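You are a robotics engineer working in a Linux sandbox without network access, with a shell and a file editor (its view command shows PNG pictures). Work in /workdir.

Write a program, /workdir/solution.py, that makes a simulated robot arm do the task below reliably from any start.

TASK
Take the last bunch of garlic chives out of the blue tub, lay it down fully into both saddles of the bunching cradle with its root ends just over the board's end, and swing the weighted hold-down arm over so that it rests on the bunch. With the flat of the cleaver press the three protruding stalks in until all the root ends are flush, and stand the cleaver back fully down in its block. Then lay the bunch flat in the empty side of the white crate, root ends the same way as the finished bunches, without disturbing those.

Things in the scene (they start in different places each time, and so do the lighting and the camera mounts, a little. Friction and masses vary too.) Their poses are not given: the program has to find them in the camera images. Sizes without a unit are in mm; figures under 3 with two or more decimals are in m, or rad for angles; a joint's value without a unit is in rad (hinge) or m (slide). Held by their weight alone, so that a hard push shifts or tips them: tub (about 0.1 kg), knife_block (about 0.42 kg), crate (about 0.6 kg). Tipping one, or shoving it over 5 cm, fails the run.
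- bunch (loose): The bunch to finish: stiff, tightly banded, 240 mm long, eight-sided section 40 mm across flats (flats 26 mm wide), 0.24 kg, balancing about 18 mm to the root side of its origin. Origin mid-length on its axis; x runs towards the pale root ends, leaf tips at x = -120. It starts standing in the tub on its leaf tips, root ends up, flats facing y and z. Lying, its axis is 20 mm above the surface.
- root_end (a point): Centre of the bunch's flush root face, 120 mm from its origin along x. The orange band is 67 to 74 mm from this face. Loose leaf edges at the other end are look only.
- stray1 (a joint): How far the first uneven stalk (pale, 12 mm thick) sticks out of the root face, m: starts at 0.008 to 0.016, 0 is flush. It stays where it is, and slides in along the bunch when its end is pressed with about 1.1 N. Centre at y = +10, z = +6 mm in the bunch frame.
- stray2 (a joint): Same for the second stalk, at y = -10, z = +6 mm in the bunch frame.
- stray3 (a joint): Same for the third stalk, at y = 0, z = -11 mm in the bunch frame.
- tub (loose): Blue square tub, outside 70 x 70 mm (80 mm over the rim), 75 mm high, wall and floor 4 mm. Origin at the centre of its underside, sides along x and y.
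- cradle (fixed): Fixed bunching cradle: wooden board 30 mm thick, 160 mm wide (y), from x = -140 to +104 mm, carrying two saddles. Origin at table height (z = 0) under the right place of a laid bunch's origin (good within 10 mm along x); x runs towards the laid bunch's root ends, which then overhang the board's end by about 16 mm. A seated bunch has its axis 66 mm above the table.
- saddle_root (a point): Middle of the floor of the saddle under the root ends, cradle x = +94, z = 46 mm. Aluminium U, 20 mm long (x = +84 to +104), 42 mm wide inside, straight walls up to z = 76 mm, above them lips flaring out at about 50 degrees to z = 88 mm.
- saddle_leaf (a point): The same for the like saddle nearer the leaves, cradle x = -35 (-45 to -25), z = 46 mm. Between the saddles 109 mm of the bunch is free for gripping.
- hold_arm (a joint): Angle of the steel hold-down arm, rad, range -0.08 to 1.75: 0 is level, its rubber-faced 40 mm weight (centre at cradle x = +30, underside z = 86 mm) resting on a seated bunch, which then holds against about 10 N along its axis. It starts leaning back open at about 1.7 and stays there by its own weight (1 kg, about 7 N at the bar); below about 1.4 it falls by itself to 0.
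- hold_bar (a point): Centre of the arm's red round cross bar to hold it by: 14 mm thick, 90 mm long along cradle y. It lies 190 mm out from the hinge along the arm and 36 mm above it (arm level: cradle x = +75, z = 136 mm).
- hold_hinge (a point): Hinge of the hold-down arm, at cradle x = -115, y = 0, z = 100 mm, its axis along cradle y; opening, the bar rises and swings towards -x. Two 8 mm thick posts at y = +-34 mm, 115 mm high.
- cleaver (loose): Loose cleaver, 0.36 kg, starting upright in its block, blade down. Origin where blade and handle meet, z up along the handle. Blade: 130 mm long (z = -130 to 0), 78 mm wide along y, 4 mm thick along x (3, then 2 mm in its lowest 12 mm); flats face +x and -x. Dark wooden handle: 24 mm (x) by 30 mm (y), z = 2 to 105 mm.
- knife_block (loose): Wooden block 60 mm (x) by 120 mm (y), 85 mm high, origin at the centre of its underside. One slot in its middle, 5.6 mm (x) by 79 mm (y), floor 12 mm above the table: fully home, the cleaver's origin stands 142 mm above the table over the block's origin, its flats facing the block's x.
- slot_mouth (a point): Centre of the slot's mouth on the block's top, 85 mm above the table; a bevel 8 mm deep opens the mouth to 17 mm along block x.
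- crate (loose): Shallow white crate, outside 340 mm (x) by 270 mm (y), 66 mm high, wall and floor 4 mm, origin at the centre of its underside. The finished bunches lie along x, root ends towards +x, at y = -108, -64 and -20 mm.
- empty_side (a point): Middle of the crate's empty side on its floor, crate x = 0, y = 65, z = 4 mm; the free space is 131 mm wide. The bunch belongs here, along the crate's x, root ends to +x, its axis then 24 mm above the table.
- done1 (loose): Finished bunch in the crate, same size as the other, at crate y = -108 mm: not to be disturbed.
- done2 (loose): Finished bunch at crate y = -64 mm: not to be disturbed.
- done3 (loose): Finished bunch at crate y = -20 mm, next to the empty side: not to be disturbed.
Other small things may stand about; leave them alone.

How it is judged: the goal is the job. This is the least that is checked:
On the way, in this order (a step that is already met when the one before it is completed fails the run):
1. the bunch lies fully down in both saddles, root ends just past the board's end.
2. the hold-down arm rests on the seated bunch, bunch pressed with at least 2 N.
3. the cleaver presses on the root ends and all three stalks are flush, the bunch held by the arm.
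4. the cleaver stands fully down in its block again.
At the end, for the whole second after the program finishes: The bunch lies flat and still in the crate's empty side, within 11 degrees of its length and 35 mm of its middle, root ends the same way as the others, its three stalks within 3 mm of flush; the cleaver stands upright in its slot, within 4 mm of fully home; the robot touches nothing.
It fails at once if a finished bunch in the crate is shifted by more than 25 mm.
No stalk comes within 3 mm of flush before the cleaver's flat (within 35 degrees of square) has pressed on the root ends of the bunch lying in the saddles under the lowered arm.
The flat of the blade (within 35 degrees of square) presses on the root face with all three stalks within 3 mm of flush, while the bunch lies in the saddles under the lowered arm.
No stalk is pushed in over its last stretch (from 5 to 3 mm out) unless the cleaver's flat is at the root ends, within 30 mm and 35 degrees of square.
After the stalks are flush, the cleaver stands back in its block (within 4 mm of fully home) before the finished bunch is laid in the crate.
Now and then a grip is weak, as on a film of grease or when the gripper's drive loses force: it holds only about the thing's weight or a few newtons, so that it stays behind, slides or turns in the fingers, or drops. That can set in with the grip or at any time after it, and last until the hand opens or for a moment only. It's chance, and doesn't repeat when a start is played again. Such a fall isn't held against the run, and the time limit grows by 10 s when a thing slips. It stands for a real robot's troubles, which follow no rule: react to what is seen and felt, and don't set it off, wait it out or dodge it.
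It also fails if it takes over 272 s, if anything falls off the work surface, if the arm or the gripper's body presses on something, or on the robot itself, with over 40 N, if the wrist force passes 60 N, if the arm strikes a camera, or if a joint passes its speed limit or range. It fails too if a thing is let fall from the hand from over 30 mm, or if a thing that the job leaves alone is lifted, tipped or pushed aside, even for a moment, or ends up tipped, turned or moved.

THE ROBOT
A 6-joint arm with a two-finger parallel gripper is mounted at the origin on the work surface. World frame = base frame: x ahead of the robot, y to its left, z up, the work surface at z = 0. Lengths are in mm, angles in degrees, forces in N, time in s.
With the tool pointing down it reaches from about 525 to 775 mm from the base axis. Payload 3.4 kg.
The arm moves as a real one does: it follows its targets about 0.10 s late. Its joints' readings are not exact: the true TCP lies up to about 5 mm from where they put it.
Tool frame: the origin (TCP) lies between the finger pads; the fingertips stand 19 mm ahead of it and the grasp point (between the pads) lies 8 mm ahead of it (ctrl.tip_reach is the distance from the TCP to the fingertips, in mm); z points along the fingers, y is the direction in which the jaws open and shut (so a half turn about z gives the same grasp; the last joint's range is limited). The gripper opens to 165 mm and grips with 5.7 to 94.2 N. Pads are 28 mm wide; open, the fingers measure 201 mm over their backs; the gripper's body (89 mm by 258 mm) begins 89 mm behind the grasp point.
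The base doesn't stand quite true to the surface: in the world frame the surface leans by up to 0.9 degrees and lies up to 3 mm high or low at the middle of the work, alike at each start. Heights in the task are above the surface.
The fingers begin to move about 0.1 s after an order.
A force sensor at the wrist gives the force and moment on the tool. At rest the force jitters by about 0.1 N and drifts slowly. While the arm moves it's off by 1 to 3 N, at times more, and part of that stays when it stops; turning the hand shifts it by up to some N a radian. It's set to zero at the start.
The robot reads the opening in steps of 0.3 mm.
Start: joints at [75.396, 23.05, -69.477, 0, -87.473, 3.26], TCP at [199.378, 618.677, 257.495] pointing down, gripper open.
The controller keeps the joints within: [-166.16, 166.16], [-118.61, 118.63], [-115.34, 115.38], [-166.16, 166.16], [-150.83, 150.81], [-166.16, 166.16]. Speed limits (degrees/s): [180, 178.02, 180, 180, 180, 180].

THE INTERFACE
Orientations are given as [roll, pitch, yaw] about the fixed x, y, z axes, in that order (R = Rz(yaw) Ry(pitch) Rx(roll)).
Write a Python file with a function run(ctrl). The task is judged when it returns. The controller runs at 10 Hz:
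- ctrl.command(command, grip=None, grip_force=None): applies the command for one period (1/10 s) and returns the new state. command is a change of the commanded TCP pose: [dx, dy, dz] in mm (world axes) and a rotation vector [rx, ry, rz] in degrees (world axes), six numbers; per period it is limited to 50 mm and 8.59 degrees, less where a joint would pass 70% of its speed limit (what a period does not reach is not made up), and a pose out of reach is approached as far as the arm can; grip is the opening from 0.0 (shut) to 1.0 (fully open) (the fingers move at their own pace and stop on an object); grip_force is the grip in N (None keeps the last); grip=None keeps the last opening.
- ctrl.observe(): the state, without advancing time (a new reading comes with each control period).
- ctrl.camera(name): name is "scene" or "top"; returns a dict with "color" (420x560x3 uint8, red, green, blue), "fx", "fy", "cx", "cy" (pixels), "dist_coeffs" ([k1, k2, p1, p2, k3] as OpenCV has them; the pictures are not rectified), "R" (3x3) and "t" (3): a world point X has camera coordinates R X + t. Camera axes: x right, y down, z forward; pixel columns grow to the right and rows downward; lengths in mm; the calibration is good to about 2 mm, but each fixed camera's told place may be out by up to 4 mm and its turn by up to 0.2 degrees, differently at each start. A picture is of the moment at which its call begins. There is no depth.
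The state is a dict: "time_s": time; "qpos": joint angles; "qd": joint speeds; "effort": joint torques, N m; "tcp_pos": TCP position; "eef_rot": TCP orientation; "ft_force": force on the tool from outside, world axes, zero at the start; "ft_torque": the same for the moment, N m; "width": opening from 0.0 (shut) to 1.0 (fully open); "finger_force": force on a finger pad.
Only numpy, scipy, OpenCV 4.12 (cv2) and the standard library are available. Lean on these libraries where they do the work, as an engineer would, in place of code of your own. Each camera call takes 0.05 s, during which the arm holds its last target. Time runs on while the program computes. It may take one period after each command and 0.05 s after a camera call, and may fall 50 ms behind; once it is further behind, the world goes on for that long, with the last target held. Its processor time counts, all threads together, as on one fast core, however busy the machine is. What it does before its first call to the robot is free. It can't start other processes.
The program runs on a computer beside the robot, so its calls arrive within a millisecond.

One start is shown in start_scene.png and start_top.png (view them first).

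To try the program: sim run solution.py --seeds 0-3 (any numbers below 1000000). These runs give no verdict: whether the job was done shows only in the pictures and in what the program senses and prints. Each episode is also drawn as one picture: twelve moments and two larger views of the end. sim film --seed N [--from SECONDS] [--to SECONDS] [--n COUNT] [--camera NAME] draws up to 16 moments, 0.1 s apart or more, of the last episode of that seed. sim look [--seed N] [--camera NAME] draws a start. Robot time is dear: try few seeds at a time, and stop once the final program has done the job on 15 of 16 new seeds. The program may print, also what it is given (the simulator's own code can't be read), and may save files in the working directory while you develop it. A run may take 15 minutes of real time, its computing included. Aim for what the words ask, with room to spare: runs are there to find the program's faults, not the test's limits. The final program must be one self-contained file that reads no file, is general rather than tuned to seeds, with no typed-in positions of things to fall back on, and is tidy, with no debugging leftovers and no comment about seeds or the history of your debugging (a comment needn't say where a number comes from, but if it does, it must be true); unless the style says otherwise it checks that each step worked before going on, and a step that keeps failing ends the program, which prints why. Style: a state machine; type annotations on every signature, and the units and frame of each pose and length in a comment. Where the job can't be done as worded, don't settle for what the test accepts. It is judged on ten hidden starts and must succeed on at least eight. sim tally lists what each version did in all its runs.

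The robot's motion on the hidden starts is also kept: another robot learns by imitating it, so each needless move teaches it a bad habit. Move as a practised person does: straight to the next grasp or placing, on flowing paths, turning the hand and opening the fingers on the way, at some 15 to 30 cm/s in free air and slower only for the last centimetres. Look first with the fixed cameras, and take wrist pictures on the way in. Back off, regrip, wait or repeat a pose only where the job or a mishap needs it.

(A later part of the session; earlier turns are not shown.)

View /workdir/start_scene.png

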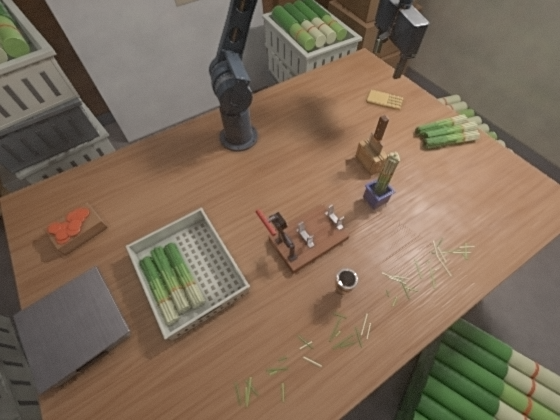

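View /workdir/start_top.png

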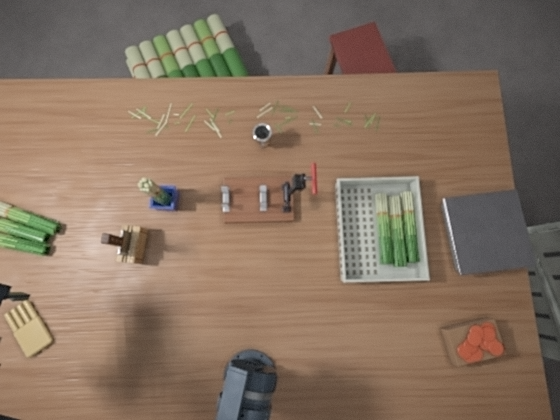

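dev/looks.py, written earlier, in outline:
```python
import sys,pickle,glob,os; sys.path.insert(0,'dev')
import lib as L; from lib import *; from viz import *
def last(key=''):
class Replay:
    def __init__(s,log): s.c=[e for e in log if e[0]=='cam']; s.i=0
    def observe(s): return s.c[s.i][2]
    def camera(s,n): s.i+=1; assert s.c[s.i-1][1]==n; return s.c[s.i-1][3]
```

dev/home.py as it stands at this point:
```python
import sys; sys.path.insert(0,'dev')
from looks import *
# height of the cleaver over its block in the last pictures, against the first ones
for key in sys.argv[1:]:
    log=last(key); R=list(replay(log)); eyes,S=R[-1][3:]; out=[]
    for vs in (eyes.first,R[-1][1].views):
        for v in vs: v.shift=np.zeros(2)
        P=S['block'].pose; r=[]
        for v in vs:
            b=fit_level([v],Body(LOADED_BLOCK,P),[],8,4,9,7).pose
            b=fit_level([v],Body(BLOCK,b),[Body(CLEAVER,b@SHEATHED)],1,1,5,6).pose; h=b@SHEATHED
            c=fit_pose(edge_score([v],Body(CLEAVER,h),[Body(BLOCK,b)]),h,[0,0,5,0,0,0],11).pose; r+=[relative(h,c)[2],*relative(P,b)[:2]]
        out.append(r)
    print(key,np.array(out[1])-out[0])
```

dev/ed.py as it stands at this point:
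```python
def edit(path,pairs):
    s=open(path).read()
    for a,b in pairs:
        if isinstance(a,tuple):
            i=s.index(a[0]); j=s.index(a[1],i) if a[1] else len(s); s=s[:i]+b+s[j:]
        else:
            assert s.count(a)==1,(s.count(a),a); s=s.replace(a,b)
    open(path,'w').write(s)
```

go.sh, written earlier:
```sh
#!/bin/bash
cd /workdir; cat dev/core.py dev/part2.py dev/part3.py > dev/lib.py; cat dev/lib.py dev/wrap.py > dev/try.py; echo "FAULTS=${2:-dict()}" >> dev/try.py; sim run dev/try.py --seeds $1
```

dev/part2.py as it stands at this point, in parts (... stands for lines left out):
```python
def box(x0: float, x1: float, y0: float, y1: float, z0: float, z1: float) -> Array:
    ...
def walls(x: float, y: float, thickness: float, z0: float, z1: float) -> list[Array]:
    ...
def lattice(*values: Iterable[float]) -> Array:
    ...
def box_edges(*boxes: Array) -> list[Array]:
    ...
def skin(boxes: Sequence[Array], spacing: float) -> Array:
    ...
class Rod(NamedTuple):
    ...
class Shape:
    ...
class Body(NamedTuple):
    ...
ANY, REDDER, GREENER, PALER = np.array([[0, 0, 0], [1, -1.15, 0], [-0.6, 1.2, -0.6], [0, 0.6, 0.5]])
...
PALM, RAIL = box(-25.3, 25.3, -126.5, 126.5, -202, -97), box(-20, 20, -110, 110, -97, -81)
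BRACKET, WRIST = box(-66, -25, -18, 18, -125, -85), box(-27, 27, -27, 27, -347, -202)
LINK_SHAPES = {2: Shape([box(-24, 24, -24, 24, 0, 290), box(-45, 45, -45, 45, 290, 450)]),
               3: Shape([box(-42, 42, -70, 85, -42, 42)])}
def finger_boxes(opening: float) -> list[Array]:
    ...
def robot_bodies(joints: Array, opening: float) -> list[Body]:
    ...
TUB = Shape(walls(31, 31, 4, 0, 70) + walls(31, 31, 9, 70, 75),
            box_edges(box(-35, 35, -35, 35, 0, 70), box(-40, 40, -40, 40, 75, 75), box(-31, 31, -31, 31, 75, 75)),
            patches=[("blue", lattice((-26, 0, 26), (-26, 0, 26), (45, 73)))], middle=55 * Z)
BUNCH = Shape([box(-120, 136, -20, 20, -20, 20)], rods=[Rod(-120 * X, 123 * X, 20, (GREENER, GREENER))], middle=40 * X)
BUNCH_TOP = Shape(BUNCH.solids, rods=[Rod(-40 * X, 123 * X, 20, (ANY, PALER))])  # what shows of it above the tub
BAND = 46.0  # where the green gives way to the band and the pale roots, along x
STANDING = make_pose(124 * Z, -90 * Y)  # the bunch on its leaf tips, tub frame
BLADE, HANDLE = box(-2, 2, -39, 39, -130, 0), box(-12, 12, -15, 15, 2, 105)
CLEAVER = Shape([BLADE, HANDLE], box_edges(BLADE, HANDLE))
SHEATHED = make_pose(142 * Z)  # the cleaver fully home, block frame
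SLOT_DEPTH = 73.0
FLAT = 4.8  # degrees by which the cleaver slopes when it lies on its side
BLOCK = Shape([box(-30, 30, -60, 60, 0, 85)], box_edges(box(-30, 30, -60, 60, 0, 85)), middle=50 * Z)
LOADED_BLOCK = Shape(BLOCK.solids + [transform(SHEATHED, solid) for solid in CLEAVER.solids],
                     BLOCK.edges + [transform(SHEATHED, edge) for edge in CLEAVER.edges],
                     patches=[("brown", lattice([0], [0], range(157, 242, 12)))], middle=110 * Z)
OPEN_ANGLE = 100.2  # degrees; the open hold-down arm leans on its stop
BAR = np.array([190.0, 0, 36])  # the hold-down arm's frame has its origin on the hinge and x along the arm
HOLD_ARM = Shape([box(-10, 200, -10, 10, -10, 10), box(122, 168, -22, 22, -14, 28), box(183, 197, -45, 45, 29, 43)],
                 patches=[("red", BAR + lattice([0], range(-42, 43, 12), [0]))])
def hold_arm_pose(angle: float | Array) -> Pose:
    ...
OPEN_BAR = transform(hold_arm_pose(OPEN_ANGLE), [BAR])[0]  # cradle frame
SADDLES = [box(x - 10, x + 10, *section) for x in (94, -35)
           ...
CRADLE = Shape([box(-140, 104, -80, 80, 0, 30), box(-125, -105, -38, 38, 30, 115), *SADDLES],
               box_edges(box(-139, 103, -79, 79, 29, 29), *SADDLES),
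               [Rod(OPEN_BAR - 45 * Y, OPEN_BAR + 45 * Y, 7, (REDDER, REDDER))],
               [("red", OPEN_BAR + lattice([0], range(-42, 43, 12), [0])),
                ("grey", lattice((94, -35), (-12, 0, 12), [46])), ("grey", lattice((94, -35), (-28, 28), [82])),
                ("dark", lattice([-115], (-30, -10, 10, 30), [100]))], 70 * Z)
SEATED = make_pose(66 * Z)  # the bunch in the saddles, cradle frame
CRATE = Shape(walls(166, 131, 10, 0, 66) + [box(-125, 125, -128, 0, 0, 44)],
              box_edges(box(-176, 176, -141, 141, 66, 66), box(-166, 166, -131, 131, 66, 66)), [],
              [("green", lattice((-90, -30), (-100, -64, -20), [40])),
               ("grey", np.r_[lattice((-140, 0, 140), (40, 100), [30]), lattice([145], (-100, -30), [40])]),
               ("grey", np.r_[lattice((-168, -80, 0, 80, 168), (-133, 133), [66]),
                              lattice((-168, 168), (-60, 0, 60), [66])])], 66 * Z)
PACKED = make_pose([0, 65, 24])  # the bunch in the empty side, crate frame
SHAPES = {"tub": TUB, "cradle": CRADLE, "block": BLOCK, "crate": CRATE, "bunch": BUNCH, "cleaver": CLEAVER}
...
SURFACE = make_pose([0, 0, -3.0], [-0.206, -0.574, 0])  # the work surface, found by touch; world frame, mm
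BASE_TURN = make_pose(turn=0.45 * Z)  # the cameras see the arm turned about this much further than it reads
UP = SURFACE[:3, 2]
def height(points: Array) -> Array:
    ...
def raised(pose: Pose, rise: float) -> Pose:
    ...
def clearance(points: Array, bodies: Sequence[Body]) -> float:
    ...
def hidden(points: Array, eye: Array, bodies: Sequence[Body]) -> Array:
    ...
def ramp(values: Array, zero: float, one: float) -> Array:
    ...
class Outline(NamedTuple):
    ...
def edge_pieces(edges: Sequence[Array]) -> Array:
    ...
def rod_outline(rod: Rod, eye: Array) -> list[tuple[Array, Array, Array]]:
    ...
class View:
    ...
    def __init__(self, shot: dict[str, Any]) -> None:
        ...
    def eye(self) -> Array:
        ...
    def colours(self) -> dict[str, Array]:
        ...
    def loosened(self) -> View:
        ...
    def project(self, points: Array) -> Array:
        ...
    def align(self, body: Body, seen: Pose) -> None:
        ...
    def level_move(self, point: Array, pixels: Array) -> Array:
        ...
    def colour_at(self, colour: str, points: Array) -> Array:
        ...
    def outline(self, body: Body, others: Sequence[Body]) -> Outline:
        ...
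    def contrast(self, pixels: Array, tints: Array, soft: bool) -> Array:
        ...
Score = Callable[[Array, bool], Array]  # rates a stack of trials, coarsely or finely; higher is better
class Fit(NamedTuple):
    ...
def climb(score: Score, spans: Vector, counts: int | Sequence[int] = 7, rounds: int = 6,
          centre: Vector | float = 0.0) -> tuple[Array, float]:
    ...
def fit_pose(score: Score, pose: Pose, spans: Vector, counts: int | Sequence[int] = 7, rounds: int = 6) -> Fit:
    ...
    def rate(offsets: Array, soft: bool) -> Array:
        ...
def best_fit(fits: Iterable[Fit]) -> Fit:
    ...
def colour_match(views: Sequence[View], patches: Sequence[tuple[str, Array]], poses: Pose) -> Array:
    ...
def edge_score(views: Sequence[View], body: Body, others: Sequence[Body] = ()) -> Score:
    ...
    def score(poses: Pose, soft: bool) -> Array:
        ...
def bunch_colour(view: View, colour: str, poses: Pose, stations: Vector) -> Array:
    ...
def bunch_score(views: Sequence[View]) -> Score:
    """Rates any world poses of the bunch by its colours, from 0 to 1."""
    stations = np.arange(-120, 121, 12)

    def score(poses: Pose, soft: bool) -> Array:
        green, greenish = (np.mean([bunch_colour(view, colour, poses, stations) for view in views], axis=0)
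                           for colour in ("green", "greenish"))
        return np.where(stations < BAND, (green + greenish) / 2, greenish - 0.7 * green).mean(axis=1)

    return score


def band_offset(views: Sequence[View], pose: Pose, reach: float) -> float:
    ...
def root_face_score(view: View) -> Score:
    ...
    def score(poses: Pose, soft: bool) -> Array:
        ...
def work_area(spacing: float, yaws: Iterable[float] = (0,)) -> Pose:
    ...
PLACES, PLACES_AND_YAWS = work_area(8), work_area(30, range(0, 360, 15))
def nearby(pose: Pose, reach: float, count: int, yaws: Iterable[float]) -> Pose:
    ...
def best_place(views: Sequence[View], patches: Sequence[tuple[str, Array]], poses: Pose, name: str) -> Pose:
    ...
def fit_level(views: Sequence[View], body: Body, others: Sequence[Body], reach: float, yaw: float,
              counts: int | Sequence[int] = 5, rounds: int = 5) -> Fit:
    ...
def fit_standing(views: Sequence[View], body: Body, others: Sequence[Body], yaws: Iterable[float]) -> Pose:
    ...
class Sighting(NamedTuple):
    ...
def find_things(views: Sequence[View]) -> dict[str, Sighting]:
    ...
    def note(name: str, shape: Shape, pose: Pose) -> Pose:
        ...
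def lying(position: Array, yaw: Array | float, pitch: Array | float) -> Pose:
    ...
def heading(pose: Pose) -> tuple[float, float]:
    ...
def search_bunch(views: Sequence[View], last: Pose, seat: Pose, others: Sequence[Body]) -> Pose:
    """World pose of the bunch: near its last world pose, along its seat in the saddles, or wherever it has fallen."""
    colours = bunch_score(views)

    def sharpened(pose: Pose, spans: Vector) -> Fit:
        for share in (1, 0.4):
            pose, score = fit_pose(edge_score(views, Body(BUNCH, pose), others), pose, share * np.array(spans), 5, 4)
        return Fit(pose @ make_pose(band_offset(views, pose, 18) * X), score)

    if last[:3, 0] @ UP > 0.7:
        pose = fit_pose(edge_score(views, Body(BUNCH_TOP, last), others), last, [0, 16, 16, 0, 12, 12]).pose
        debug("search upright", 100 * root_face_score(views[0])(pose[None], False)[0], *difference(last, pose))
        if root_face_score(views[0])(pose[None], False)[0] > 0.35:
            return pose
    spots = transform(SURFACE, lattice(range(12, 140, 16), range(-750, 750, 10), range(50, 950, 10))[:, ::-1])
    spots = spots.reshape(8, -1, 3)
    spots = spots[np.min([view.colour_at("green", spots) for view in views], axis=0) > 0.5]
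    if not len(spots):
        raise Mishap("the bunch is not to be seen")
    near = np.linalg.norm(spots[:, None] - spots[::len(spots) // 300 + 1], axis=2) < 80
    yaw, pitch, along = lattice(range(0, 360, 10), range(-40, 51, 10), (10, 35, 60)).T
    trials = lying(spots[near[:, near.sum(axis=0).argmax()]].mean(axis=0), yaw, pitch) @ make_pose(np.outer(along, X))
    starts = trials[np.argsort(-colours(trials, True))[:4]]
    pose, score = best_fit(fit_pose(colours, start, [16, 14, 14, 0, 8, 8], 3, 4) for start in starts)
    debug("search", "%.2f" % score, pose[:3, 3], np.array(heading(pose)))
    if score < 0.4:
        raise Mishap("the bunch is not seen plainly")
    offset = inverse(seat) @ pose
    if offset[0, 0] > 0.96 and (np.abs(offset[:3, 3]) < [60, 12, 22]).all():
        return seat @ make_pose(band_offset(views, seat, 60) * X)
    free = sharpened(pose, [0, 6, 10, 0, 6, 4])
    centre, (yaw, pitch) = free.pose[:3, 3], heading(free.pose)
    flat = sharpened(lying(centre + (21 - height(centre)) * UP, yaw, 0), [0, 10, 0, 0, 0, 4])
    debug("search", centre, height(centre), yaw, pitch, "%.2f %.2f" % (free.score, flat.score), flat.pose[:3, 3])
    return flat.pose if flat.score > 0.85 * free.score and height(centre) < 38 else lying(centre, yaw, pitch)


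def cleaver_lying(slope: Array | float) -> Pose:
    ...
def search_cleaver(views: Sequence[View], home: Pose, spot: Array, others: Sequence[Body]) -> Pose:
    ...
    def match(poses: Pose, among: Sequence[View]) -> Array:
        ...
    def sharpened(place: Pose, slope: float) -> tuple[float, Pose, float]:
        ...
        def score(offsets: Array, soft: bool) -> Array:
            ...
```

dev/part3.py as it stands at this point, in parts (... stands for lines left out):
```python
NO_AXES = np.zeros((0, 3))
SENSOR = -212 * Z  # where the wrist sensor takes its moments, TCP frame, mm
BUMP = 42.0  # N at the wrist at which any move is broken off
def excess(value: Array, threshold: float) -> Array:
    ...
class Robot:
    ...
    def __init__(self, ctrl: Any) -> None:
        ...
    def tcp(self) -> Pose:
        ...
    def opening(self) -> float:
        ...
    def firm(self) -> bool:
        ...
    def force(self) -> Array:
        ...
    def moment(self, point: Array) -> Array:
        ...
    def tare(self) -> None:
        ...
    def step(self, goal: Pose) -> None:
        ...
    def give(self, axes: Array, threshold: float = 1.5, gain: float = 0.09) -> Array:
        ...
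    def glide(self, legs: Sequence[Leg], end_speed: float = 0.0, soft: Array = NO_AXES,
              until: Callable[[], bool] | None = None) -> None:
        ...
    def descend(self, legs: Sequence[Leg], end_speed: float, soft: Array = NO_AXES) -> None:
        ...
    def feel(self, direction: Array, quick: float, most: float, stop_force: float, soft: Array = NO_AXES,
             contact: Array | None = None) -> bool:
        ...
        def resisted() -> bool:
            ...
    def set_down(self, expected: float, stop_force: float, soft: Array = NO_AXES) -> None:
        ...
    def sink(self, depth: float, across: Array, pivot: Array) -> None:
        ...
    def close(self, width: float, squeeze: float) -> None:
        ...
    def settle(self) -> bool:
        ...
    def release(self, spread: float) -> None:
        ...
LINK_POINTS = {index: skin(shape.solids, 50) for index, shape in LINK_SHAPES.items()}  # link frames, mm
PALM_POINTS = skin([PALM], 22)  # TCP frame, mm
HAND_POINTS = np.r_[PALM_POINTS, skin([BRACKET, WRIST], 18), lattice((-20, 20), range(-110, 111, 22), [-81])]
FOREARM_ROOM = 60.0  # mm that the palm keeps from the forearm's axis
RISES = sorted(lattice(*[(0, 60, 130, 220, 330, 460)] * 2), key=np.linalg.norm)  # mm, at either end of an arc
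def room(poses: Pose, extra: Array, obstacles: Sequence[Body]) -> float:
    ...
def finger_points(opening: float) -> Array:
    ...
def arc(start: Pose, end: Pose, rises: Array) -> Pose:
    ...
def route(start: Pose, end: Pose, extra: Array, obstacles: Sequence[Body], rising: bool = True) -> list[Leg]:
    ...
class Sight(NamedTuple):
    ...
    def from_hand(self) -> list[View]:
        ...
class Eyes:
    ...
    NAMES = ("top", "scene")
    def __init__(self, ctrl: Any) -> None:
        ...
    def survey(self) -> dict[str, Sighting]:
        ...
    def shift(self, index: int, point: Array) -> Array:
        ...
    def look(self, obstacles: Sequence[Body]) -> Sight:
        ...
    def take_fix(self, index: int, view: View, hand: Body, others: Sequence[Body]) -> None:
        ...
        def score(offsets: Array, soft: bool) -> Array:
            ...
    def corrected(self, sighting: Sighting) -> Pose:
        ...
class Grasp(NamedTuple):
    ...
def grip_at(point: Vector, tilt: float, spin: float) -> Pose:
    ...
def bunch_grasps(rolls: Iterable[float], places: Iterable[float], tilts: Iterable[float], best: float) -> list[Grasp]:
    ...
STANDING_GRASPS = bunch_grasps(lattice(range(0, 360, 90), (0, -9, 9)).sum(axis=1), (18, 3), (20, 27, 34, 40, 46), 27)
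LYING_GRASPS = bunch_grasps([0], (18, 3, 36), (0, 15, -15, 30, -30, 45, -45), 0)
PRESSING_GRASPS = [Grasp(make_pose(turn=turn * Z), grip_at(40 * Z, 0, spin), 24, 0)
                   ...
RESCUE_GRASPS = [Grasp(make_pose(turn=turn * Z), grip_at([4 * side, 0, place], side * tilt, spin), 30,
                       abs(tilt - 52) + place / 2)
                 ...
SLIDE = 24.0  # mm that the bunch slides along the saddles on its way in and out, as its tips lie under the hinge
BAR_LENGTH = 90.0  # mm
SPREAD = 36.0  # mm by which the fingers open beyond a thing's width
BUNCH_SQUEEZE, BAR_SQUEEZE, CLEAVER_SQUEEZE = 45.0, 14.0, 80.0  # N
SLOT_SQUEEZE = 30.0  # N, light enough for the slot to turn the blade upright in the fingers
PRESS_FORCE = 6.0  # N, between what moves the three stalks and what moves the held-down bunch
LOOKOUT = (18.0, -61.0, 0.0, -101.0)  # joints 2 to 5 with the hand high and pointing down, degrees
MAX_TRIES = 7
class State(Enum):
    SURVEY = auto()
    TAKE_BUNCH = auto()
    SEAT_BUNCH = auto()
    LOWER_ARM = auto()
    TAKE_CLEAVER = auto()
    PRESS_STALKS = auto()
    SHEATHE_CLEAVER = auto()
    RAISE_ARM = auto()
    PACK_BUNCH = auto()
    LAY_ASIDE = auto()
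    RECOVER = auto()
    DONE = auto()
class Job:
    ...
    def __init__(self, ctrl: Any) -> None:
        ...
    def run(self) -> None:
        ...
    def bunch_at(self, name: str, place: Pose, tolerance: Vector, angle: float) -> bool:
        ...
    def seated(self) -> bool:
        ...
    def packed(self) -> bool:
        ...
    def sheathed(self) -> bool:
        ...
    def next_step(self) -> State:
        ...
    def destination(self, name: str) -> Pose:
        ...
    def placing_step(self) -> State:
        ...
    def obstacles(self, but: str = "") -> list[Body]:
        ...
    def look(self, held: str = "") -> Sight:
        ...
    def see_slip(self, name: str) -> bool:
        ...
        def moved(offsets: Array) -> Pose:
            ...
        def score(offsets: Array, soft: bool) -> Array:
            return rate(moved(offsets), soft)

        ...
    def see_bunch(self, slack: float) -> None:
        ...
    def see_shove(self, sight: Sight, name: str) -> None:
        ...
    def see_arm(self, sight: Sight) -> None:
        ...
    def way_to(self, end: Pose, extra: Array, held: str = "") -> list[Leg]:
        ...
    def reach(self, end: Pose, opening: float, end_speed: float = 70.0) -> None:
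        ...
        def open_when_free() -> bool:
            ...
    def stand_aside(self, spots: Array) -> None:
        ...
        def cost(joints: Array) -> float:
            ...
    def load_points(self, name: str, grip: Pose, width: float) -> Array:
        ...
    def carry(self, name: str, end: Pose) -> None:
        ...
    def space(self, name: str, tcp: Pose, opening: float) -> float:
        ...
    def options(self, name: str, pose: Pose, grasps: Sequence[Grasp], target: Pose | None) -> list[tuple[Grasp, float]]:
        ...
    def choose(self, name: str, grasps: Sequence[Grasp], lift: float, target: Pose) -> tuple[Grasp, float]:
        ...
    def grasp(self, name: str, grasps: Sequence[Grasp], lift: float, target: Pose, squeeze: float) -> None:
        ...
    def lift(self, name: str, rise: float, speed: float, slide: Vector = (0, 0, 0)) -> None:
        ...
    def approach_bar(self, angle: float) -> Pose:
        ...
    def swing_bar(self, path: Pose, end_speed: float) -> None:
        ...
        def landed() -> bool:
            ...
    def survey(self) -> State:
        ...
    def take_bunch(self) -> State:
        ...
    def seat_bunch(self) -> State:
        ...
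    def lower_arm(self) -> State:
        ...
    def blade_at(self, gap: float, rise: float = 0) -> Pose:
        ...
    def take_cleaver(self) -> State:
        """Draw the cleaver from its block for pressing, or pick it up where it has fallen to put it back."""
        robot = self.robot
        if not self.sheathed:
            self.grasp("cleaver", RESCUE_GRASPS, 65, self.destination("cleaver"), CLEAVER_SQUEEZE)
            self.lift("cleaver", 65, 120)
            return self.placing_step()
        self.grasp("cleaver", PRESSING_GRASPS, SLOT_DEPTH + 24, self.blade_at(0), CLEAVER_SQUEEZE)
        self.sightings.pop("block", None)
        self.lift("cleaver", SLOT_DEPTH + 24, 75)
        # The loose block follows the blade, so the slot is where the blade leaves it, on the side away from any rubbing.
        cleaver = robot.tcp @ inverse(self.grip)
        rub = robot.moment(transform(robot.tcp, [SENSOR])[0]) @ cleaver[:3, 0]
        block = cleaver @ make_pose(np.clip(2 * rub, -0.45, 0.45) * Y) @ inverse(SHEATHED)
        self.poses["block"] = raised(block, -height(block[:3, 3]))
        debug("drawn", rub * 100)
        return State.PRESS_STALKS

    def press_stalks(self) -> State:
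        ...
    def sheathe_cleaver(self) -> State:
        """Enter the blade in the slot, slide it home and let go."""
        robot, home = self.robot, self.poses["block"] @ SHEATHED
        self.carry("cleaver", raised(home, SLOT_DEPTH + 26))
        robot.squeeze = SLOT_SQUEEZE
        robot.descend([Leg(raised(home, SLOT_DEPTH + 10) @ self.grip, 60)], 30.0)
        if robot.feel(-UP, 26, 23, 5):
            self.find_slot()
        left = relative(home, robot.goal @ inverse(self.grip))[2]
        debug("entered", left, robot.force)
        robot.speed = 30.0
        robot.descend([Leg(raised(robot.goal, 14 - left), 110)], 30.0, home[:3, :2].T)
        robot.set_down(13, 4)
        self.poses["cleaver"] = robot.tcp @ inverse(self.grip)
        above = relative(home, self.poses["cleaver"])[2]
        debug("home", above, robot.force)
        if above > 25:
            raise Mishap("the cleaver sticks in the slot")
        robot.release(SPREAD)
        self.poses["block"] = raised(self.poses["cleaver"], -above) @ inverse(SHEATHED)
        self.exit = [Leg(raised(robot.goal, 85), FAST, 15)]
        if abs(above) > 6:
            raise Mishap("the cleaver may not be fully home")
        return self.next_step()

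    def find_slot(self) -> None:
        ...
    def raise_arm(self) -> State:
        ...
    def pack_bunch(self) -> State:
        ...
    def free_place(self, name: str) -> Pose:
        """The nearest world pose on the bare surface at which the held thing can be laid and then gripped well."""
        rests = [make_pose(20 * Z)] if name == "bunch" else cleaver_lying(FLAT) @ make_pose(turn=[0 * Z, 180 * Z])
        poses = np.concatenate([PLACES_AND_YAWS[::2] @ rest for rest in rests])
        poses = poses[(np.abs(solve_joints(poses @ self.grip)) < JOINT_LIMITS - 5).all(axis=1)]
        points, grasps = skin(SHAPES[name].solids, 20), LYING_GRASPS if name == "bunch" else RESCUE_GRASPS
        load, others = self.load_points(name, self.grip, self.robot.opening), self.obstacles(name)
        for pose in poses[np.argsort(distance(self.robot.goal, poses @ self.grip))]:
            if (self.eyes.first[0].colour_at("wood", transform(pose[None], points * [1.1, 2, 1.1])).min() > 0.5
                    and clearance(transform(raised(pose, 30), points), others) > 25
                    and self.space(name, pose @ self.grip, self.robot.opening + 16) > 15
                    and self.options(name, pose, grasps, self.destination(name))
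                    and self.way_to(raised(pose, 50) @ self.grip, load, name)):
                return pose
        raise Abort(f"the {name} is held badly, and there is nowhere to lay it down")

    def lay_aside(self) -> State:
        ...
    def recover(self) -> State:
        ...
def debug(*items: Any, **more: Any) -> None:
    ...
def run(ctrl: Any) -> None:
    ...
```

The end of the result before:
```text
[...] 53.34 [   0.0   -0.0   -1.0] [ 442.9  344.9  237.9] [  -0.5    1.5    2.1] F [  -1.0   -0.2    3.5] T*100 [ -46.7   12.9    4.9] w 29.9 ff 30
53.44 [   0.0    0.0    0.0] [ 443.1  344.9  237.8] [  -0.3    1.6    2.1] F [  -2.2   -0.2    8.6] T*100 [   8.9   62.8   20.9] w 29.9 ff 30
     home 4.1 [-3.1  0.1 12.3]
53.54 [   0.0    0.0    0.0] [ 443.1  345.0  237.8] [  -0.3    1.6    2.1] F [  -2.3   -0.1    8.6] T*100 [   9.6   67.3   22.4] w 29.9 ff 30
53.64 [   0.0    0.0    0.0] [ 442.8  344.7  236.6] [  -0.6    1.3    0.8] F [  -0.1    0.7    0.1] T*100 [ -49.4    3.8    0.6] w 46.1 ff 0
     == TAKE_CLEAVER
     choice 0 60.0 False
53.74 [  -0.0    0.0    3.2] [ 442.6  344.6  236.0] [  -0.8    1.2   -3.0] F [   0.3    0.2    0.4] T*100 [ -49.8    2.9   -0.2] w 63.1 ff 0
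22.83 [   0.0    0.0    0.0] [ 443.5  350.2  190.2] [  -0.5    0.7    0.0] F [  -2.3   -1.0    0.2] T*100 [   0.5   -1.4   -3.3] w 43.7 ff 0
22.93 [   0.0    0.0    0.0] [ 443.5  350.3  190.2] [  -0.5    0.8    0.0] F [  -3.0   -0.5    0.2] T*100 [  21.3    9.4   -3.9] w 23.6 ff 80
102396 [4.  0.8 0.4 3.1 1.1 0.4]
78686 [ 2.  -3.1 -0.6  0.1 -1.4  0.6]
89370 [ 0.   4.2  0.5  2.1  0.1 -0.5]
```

```bash
cd /workdir; cat > dev/home.py <<'E'
import sys; sys.path.insert(0,'dev')
from looks import *
from scipy.optimize import least_squares
# how far the cleaver and its block have moved between the first and last pictures (direct picture alignment)
def moved(log):
    cams=[e for e in log if e[0]=='cam']; A=[View(e[3]) for e in cams[:2]]; B=[View(e[3]) for e in cams[-2:]]
    S=find_things(A); P=S['block'].pose
    for v,w,s in zip(A,B,S['block'].shifts): v.shift=w.shift=s
    pts={'block':skin([box(-31,31,-61,61,5,86)],3),'handle':transform(SHEATHED,skin([box(-13,13,-16,16,0,106)],2))}
    def sample(v,p): return cv2.remap(cv2.GaussianBlur(np.sqrt(v.rgb),(0,0),.8),v.project(p)[None].astype(np.float32),None,cv2.INTER_CUBIC)[0]
    keep={k:[~hidden(transform(P,p),v.eye,[Body(LOADED_BLOCK,P)]) for v in A] for k,p in pts.items()}
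    def res(x):
        out=[]
        for k,p in pts.items():
            Q=P@make_pose([x[0],x[1],x[3]*(k=='handle')],x[2]*Z)
            for v,w,m in zip(A,B,keep[k]):
                a,b=sample(v,transform(P,p[m])),sample(w,transform(Q,p[m])); out.append((a/a.mean()-b/b.mean()).ravel())
        return np.concatenate(out)
    x=np.zeros(4)
    for _ in range(12):
        J=np.array([(res(x+d)-res(x-d))/1.0 for d in .5*np.eye(4)]).T; x-=np.linalg.lstsq(J,res(x),rcond=None)[0]
    return x
if __name__=='__main__':
  for f in sorted(glob.glob('data/run_*_22[4-9]*.pkl'),key=os.path.getmtime):
    log=pickle.load(open(f,'rb')); m=[e[2] for e in log if e[0]=='msg']
    if any(x.startswith('packed') for x in m): print(f,[x.split('[')[0] for x in m if x.startswith('home')],'block dx dy yaw, cleaver dz',moved(log))
E
python3 dev/home.py
```

```text
data/run_114053_224265.pkl ['home True 0.0 '] block dx dy yaw, cleaver dz [-3.8  0.6  1.5 -0.7]
data/run_89370_224808.pkl ['home True -0.1 '] block dx dy yaw, cleaver dz [0.9 0.1 1.8 0.7]
data/run_110079_224809.pkl ['home True 2.4 '] block dx dy yaw, cleaver dz [-1.3  0.4  0.7  0.3]
data/run_94673_224810.pkl ['home True 0.1 '] block dx dy yaw, cleaver dz [-4.2 -0.1  1.8 -0.9]
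data/run_110079_225425.pkl ['home True 3.7 '] block dx dy yaw, cleaver dz [0.7 0.8 1.  1.2]
data/run_89370_225434.pkl ['home True -0.1 '] block dx dy yaw, cleaver dz [ 0.4 -0.3  1.1  0.5]
data/run_78686_225707.pkl ['home 6.0 '] block dx dy yaw, cleaver dz [-0.7 -0.4  0.9  1.2]
data/run_89370_226127.pkl ['home -2.8 '] block dx dy yaw, cleaver dz [ 2.4  0.6  0.8 -0.6]
data/run_102396_226159.pkl ['home 4.1 ', 'home 4.2 '] block dx dy yaw, cleaver dz [ 2.4  0.7 -1.1  0.5]
```

```bash
cd /workdir; python3 - <<'E'
import sys; sys.path.insert(0,'dev')
from ed import edit
edit('dev/part2.py',[
('''        return np.where(stations < BAND, (green + greenish) / 2, greenish - 0.7 * green).mean(axis=1)
''','''        lengths = [np.linalg.norm(np.cross(poses[:, :3, 0], unit(view.eye - poses[:, :3, 3])), axis=1) for view in views]
        return np.mean(lengths, 0) * np.where(stations < BAND, (green + greenish) / 2, greenish - 0.7 * green).mean(1)
'''),
('"""Rates any world poses of the bunch by its colours, from 0 to 1."""','"""Rates any world poses of the bunch, from 0 to 1, by the length over which its colours show."""'),
('if score < 0.4:','if score < 0.35:'),
])
edit('dev/part3.py',[
('            return rate(moved(offsets), soft)\n','            return rate(moved(offsets), soft) - 0.005 * np.abs(offsets[:, 1:]).sum(axis=1)  # a plain slide is likeliest\n'),
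('self.space(name, pose @ self.grip, self.robot.opening + 16) > 15','self.space(name, raised(pose, 15) @ self.grip, self.robot.opening + 16) > 25'),
('''        self.poses["cleaver"] = robot.tcp @ inverse(self.grip)
        above = relative(home, self.poses["cleaver"])[2]
''','''        cleaver = robot.tcp @ inverse(self.grip)
        above = relative(home, cleaver)[2]
'''),
('''        self.poses["block"] = raised(self.poses["cleaver"], -above) @ inverse(SHEATHED)
''','''        self.poses["cleaver"] = raised(cleaver, -above)
        self.poses["block"] = self.poses["cleaver"] @ inverse(SHEATHED)
'''),
('if abs(above) > 6:\n            raise Mishap("the cleaver may','if abs(above) > 7:\n            raise Mishap("the cleaver may'),
])
E
cat dev/core.py dev/part2.py dev/part3.py > dev/lib.py
cat > dev/ev8.py <<'E'
import sys,time; sys.path.insert(0,'dev')
from looks import *
L.debug=lambda *a,**k: print('   ',*a) if a[0].startswith(('search',)) else 0
for f,t0 in (('data/run_75381_2261*',51.0),('data/run_75381_2254*',49.9),('data/run_89370_2254*',11.8)):
    f=glob.glob(f)[0]
    for t,sight,held,eyes,S in replay(pickle.load(open(f,'rb'))):
        if abs(t-t0)>.15: continue
        P={n:eyes.corrected(s) for n,s in S.items()}
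        others=sight.robot[-1]+[Body(SHAPES[n],P[n]) for n in ('cradle','crate','tub','block')]
        p=search_bunch(sight.views,P['cradle']@SEATED,P['cradle']@SEATED,others); print(p[:3,3],heading(p),relative(P['crate'],p)); break
E
python3 dev/ev8.py
dev/go.sh 5,6,7,9 "{'83227':[('SEAT_BUNCH1',0,5,6,40.3,0),('RAISE_ARM1',1,8,10,100,0)],'100120':[('PACK_BUNCH1',0,8,10,46,0)],'81043':[('SEAT_BUNCH1',0,20,22,46,0)],'71759':[('TAKE_BUNCH2',1,1,9,41.5,0)]}" 2>&1 | grep -v -e see_shove -e band
```

```text
    search 0.66 [ 497.2 -409.1   15.5] [-5.1 -8.1]
    search [ 497.2 -413.7   21.1] 17.636601559492647 -3.669248391354807 4.627420067816483 1.82 1.68 [ 497.  -416.3   24.5]
[ 497.  -416.3   24.5] (np.float64(-6.614853860104809), np.float64(-4.0464402450059045e-17)) [ 2.6 16.7 21. ]
    search 0.93 [268.4 -36.7  19.7] [62.4  0.6]
    search [268.  -44.5  18.2] 18.40322687046489 61.12401424258781 -1.6328833375950766 2.32 2.38 [269.2 -44.   20.9]
[269.2 -44.   20.9] (np.float64(60.513369711337816), np.float64(4.433345572304122e-17)) [-276.8  352.3   21. ]
    search 0.89 [511.7 178.   21.9] [82.7  3.8]
    search [510.8 175.6  18.9] 17.435638132206677 85.0668085298218 -4.546109739545617 2.31 2.30 [513.9 175.3  22.5]
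[513.9 175.3  22.5] (np.float64(82.5782343110718), np.float64(-1.0158696925405365e-17)) [ 61.9 579.9  21. ]
seed 5: ran (68.98 s, 2.17 s of it while the program computed)
  peaks (forces smoothed over 0.04 s; joint_speed as a share of its limit): {'wrist_N': 24.8, 'joint_speed': 0.31}
  printed:
      0.0 == SURVEY
      0.0 == TAKE_BUNCH
      0.0 choice 26.0 76.0 False
      5.4 close 39.8 44.9 [-0.3 -0.9  1.3]
      6.1 inhand bunch 0.69 +0.09 [ 0.9 -6.8 -7.2] False
      6.1 == SEAT_BUNCH
      6.6 STAGED FAULT SEAT_BUNCH1
      9.0 inhand bunch 2.27 +0.30 [-20.5 -11.3  -3.9] True
    SEAT_BUNCH: the bunch has slipped too far in the fingers
      9.0 == RECOVER
      9.4 == LAY_ASIDE
     12.1 == RECOVER
     15.3 search 0.88 [436.5  84.4  18.7] [90.   4.4]
     15.3 search [439.5  80.4  17.5] 16.4 88.7 -0.0 2.39 2.43 [440.5  79.4  22.1]
     15.3 == TAKE_BUNCH
     15.3 choice 60.0 76.0 False
     19.6 close 39.8 44.7 [ 0.5 -0.2  0.4]
     20.1 inhand bunch 2.58 +0.01 [ 0.  -7.4 -0.7] False
     20.1 == SEAT_BUNCH
     21.5 inhand bunch 2.63 +-0.00 [1.2 0.  1.2] False
     23.4 sunk [23.7 -2.4  5.5] [ 0.   0.  -1.6] [0.6 0.3 0.1]
     24.3 slid 0.2 -2.4 1.2 [-0.7  0.8  5. ]
     24.5 == LOWER_ARM
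     26.4 see_bunch 0.69 0.0
     27.5 close 89.8 14.0 [-3.3 -1.7 -0.2]
     30.9 lowered True 1.8 [ 3.4 -2.9  2.4]
     31.1 == TAKE_CLEAVER
     31.1 choice 0 60.0 False
     34.7 close 23.6 79.9 [0.2 0.1 0.1]
     35.8 inhand cleaver 3.14 +-0.08 [-2.5  3.   1.2] False
     35.8 drawn 42.3
     35.8 == PRESS_STALKS
     37.1 inhand cleaver 2.70 +-0.00 [2.5 4.1 1.4] False
     39.1 pressed True 1.2 -6.8
     39.1 == SHEATHE_CLEAVER
     40.6 inhand cleaver 3.48 +0.00 [5.  4.4 0.7] False
     41.8 entered 59.5 [ 0.9 -0.1  0.5]
     43.4 home -0.1 [-2.8  0.6 14.6]
     43.6 == RAISE_ARM
     47.0 close 89.8 14.0 [-0.3 -0.2  2. ]
     47.7 STAGED FAULT RAISE_ARM1
    RAISE_ARM: the thing slipped out of the fingers
     48.1 == RECOVER
     50.7 see_arm [87.2  0. ]
     50.7 == RAISE_ARM
     53.4 close 89.8 14.0 [-0.5  1.8  1.9]
     56.8 == TAKE_BUNCH
     56.8 choice 0.0 76.0 False
     59.9 close 39.8 44.8 [0.3 0.6 0.8]
     60.8 inhand bunch 2.53 +0.00 [-0.8 -6.2 -2.7] False
     60.8 == PACK_BUNCH
     64.7 inhand bunch 1.36 +0.00 [0.8 0.  0. ] False
     66.4 packed [0.2 0.2 0.2]
     67.6 see_bunch 0.33 -2.0
    log 83227
seed 6: ran (82.66 s, 4.16 s of it while the program computed)
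  peaks (forces smoothed over 0.04 s; joint_speed as a share of its limit): {'wrist_N': 25.78, 'joint_speed': 0.31}
  printed:
      0.0 == SURVEY
      0.0 == TAKE_BUNCH
      0.0 choice 0.0 76.0 False
      6.2 close 39.8 45.0 [0.7 0.4 1.3]
      6.9 inhand bunch 0.77 +0.01 [ 0.6 -6.8  5.6] False
      6.9 == SEAT_BUNCH
      9.3 inhand bunch 2.60 +0.00 [0. 0. 0.] False
     10.9 sunk [24.9 -0.4  5.3] [ 0.   0.  -0.4] [ 5.9 -0.6  1.6]
     12.5 slid -1.1 -1.7 -1.6 [-6.1  3.1 11. ]
     12.7 == LOWER_ARM
     14.6 see_bunch 0.63 -2.0
     15.7 close 89.8 14.0 [-0.8 -2.5  0.8]
     19.6 lowered True 1.4 [-1.9 -6.3 19.8]
     19.8 == TAKE_CLEAVER
     19.8 choice 0 60.0 False
     23.7 close 23.6 79.8 [-0.  -0.6  1.2]
     24.8 inhand cleaver 2.38 +0.00 [0.  2.3 1.6] False
     24.8 drawn 36.1
     24.8 == PRESS_STALKS
     26.7 inhand cleaver 1.96 +0.06 [0.6 2.1 0.3] False
     28.8 pressed True 0.4 -7.0
     28.8 == SHEATHE_CLEAVER
     31.0 inhand cleaver 2.66 +0.00 [0.6 2.1 1.4] False
     32.2 entered 59.5 [0.5 0.3 0.5]
     33.4 home 4.1 [-3.7 -0.6 13.1]
     33.6 == RAISE_ARM
     37.2 close 89.8 14.0 [-1.3  0.2  0.8]
     40.6 == TAKE_BUNCH
     40.6 choice 0.0 76.0 False
     43.7 close 39.8 44.7 [0.4 0.  0.2]
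     44.6 inhand bunch 2.12 +0.00 [0.7 0.  1.9] False
     44.6 == PACK_BUNCH
     45.5 STAGED FAULT PACK_BUNCH1
    PACK_BUNCH: the thing slipped out of the fingers
     45.9 == RECOVER
     48.5 search 0.86 [593.4  51.3  83. ] [87.  2.]
     48.5 search [592.5  47.2  83.7] 80.9 87.6 -3.8 2.39 0.25 [578.4  47.6  23.6]
     48.5 == TAKE_BUNCH
     48.5 choice 0.0 76.0 False
     52.0 close 67.3 45.0 [-2.1  0.7  3. ]
    TAKE_BUNCH: the fingers closed on 67 mm instead of 40 mm
     52.0 == RECOVER
     54.8 search 0.86 [593.2  52.1  82. ] [86.   3.3]
     54.8 search [592.3  47.9  82.1] 79.3 87.5 -3.6 2.39 0.28 [575.7  48.3  23.6]
     54.8 == TAKE_BUNCH
     54.8 choice 0.0 76.0 False
     58.5 close 67.3 45.0 [-2.1  0.7  4.9]
    TAKE_BUNCH: the fingers closed on 67 mm instead of 40 mm
     58.5 == RECOVER
     61.3 search 0.86 [593.   51.9  82.1] [86.   3.3]
     61.3 search [592.   46.8  81.4] 78.6 87.5 -4.1 2.37 0.27 [577.5  47.2  23.6]
     61.3 == TAKE_BUNCH
     61.3 choice 0.0 76.0 False
     65.0 close 67.3 45.0 [-1.6  0.6  5.3]
    TAKE_BUNCH: the fingers closed on 67 mm instead of 40 mm
     65.0 == RECOVER
     67.8 search 0.87 [592.9  51.9  80. ] [86.8  2. ]
     67.8 search [591.9  47.8  81.3] 78.5 87.2 -3.2 2.36 0.27 [576.   48.4  23.6]
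     67.8 == TAKE_BUNCH
     67.8 choice 0.0 76.0 False
     71.6 close 67.3 45.0 [-2.1  0.8  5.7]
    TAKE_BUNCH: the fingers closed on 67 mm instead of 40 mm
     71.6 == RECOVER
     74.4 search 0.87 [592.9  51.9  80. ] [86.8  2. ]
     74.4 search [592.   47.8  81.2] 78.4 87.4 -3.7 2.37 0.28 [574.5  48.4  23.6]
     74.4 == TAKE_BUNCH
     74.4 choice 0.0 76.0 False
     78.1 close 67.3 45.0 [-2.6  0.6  6.2]
    TAKE_BUNCH: the fingers closed on 67 mm instead of 40 mm
     78.1 == RECOVER
     80.9 search 0.87 [592.7  50.8  79.7] [85.7  2.4]
     80.9 search [592.2  48.6  81.6] 78.9 87.4 -3.9 2.37 0.26 [581.   49.2  23.6]
     80.9 == TAKE_BUNCH
    Stopped: TAKE_BUNCH was tried 7 times; the last trouble was that the fingers closed on 67 mm instead of 40 mm
    log 100120
seed 7: ran (64.49 s, 2.49 s of it while the program computed)
  peaks (forces smoothed over 0.04 s; joint_speed as a share of its limit): {'wrist_N': 36.35, 'joint_speed': 0.32}
  printed:
      0.0 == SURVEY
      0.0 == TAKE_BUNCH
      0.0 choice 0.0 76.0 False
      6.2 close 39.8 44.7 [ 1.  -1.   3.6]
      6.9 inhand bunch 0.74 +-0.00 [ 5. -3.  0.] False
      6.9 == SEAT_BUNCH
      8.9 STAGED FAULT SEAT_BUNCH1
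      9.2 inhand bunch 1.32 +0.78 [ -0.7  27.3 -11.1] True
    SEAT_BUNCH: the thing slipped out of the fingers
      9.5 == RECOVER
     12.5 search upright 0.0 [ -1.5 -10.5   0. ] [  9.8 -10.3   0.1]
     12.5 search 0.87 [598.2  54.7  81.7] [84.4  3.9]
     12.5 == TAKE_BUNCH
     12.5 choice 0.0 76.0 False
     16.1 close 43.7 44.9 [1.6 0.5 0. ]
     16.6 inhand bunch 2.24 +0.02 [-1.2 -4.7  7.1] False
     16.6 == SEAT_BUNCH
     17.2 inhand bunch 2.35 +0.09 [ -3.1 -27.3  -2. ] False
     18.8 sunk [24.3 -0.5  6.2] [-0.1 -0.   0. ] [0.9 0.3 1.5]
     19.7 slid 5.2 -0.6 0.2 [ 3.1 24.4  7. ]
     19.9 == LOWER_ARM
     21.7 see_bunch 0.60 2.0
     22.8 close 89.8 14.0 [-16.5   2.4  12.3]
     25.8 lowered True 17.3 [-7.4 -6.3 22.8]
    LOWER_ARM: the hold-down arm did not come to rest level
     26.0 == RECOVER
     28.1 see_arm [78.4  0. ]
     28.1 == TAKE_CLEAVER
     28.1 choice 0 60.0 False
     31.6 close 23.6 80.0 [-0.3 -0.3  1.2]
     32.7 inhand cleaver 2.67 +-0.01 [-1.6  1.2 -0.7] False
     32.7 drawn 41.5
     32.7 == PRESS_STALKS
     34.4 inhand cleaver 2.01 +-0.00 [ 1.5 -4.4 -3.4] False
     36.4 pressed True 1.6 -7.5
     36.4 == SHEATHE_CLEAVER
     38.3 inhand cleaver 2.97 +-0.02 [-1.6  1.2 -0.4] False
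     39.5 entered 59.5 [-0.2 -0.1 -0.5]
     41.1 home -0.0 [-3.1 -3.6 15.9]
     41.3 == RAISE_ARM
     44.9 close 88.7 14.0 [-3.  -0.4  1.5]
     48.2 == TAKE_BUNCH
     48.2 choice 0.0 76.0 False
     51.3 close 43.7 44.6 [-0.1  0.6  0.8]
     52.1 inhand bunch 2.26 +0.01 [ -1.2 -26.1  -2.7] False
     52.1 == PACK_BUNCH
     56.0 inhand bunch 1.32 +0.00 [-1.2 -6.8  0. ] False
     58.7 packed [ 0.2  0.3 -9.2]
     59.9 see_bunch 0.18 0.0
    PACK_BUNCH: the bunch does not lie in the crate as it should
     59.9 == RECOVER
     62.7 search 0.87 [ 485.2 -352.4   26.6] [ 1.9 -3.9]
     62.7 search [ 481.1 -352.4   26.2] 23.1 1.6 -5.1 2.31 2.31 [ 482.2 -352.7   24.1]
    log 81043
seed 9: ran (54.89 s, 1.29 s of it while the program computed)
  peaks (forces smoothed over 0.04 s; joint_speed as a share of its limit): {'wrist_N': 22.58, 'joint_speed': 0.35}
  printed:
      0.0 == SURVEY
      0.0 == TAKE_BUNCH
      0.0 choice 0.0 76.0 False
      6.7 close 39.8 44.9 [-0.2 -0.2 -0.3]
      7.4 inhand bunch 0.83 +0.00 [1. 0. 3.] False
      7.4 == SEAT_BUNCH
      9.8 inhand bunch 2.90 +0.00 [1.2 5.  2.7] False
     11.4 sunk [24.8 -0.1  5.7] [-0.   0.   0.1] [-0.2 -0.4  0.7]
     12.9 slid -1.2 -1.0 0.1 [-9.7  5.8 23.1]
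     13.1 == LOWER_ARM
     15.0 see_bunch 0.59 -4.0
     16.1 close 89.8 14.0 [-3.4 -0.1  0.7]
     19.8 lowered True -2.2 [-5.2 -8.1  2.2]
     20.0 == TAKE_CLEAVER
     20.0 choice 0 60.0 False
     23.8 close 23.6 79.9 [-0.4 -0.4  1.7]
     24.9 inhand cleaver 3.36 +0.00 [2.5 1.2 0. ] False
     24.9 drawn 44.0
     24.9 == PRESS_STALKS
     26.8 inhand cleaver 2.67 +0.02 [4.1 4.2 1.2] False
     28.9 pressed True 0.8 -9.4
     28.9 == SHEATHE_CLEAVER
     31.1 inhand cleaver 3.49 +0.00 [0.4 1.6 0.7] False
     32.3 entered 59.5 [ 0.1  0.2 -0.4]
     33.9 home -0.1 [-3.6 -4.4 15.6]
     34.1 == RAISE_ARM
     37.7 close 89.8 14.0 [-13.9  -1.3  16.5]
     41.1 == TAKE_BUNCH
     41.1 choice 0.0 76.0 False
     44.2 close 39.8 44.9 [ 0.   0.2 -0.4]
     44.2 STAGED FAULT TAKE_BUNCH2
    The bunch did not come along; gripping it again.
     45.7 close 39.8 44.9 [-1.   0.   1.1]
     46.5 inhand bunch 2.82 +0.00 [-3.5  6.9  1.2] False
     46.5 == PACK_BUNCH
     50.4 inhand bunch 1.41 +0.00 [-7.3  0.   1.9] False
     52.2 packed [ 0.1 -0.1 -0.7]
     53.5 see_bunch 0.40 -14.0
    log 71759
seed 5 drawn, picture: /workdir/pics/film_66_5.png
seed 6 drawn, picture: /workdir/pics/film_66_6.png
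seed 7 drawn, picture: /workdir/pics/film_66_7.png
seed 9 drawn, picture: /workdir/pics/film_66_9.png
4 run
```

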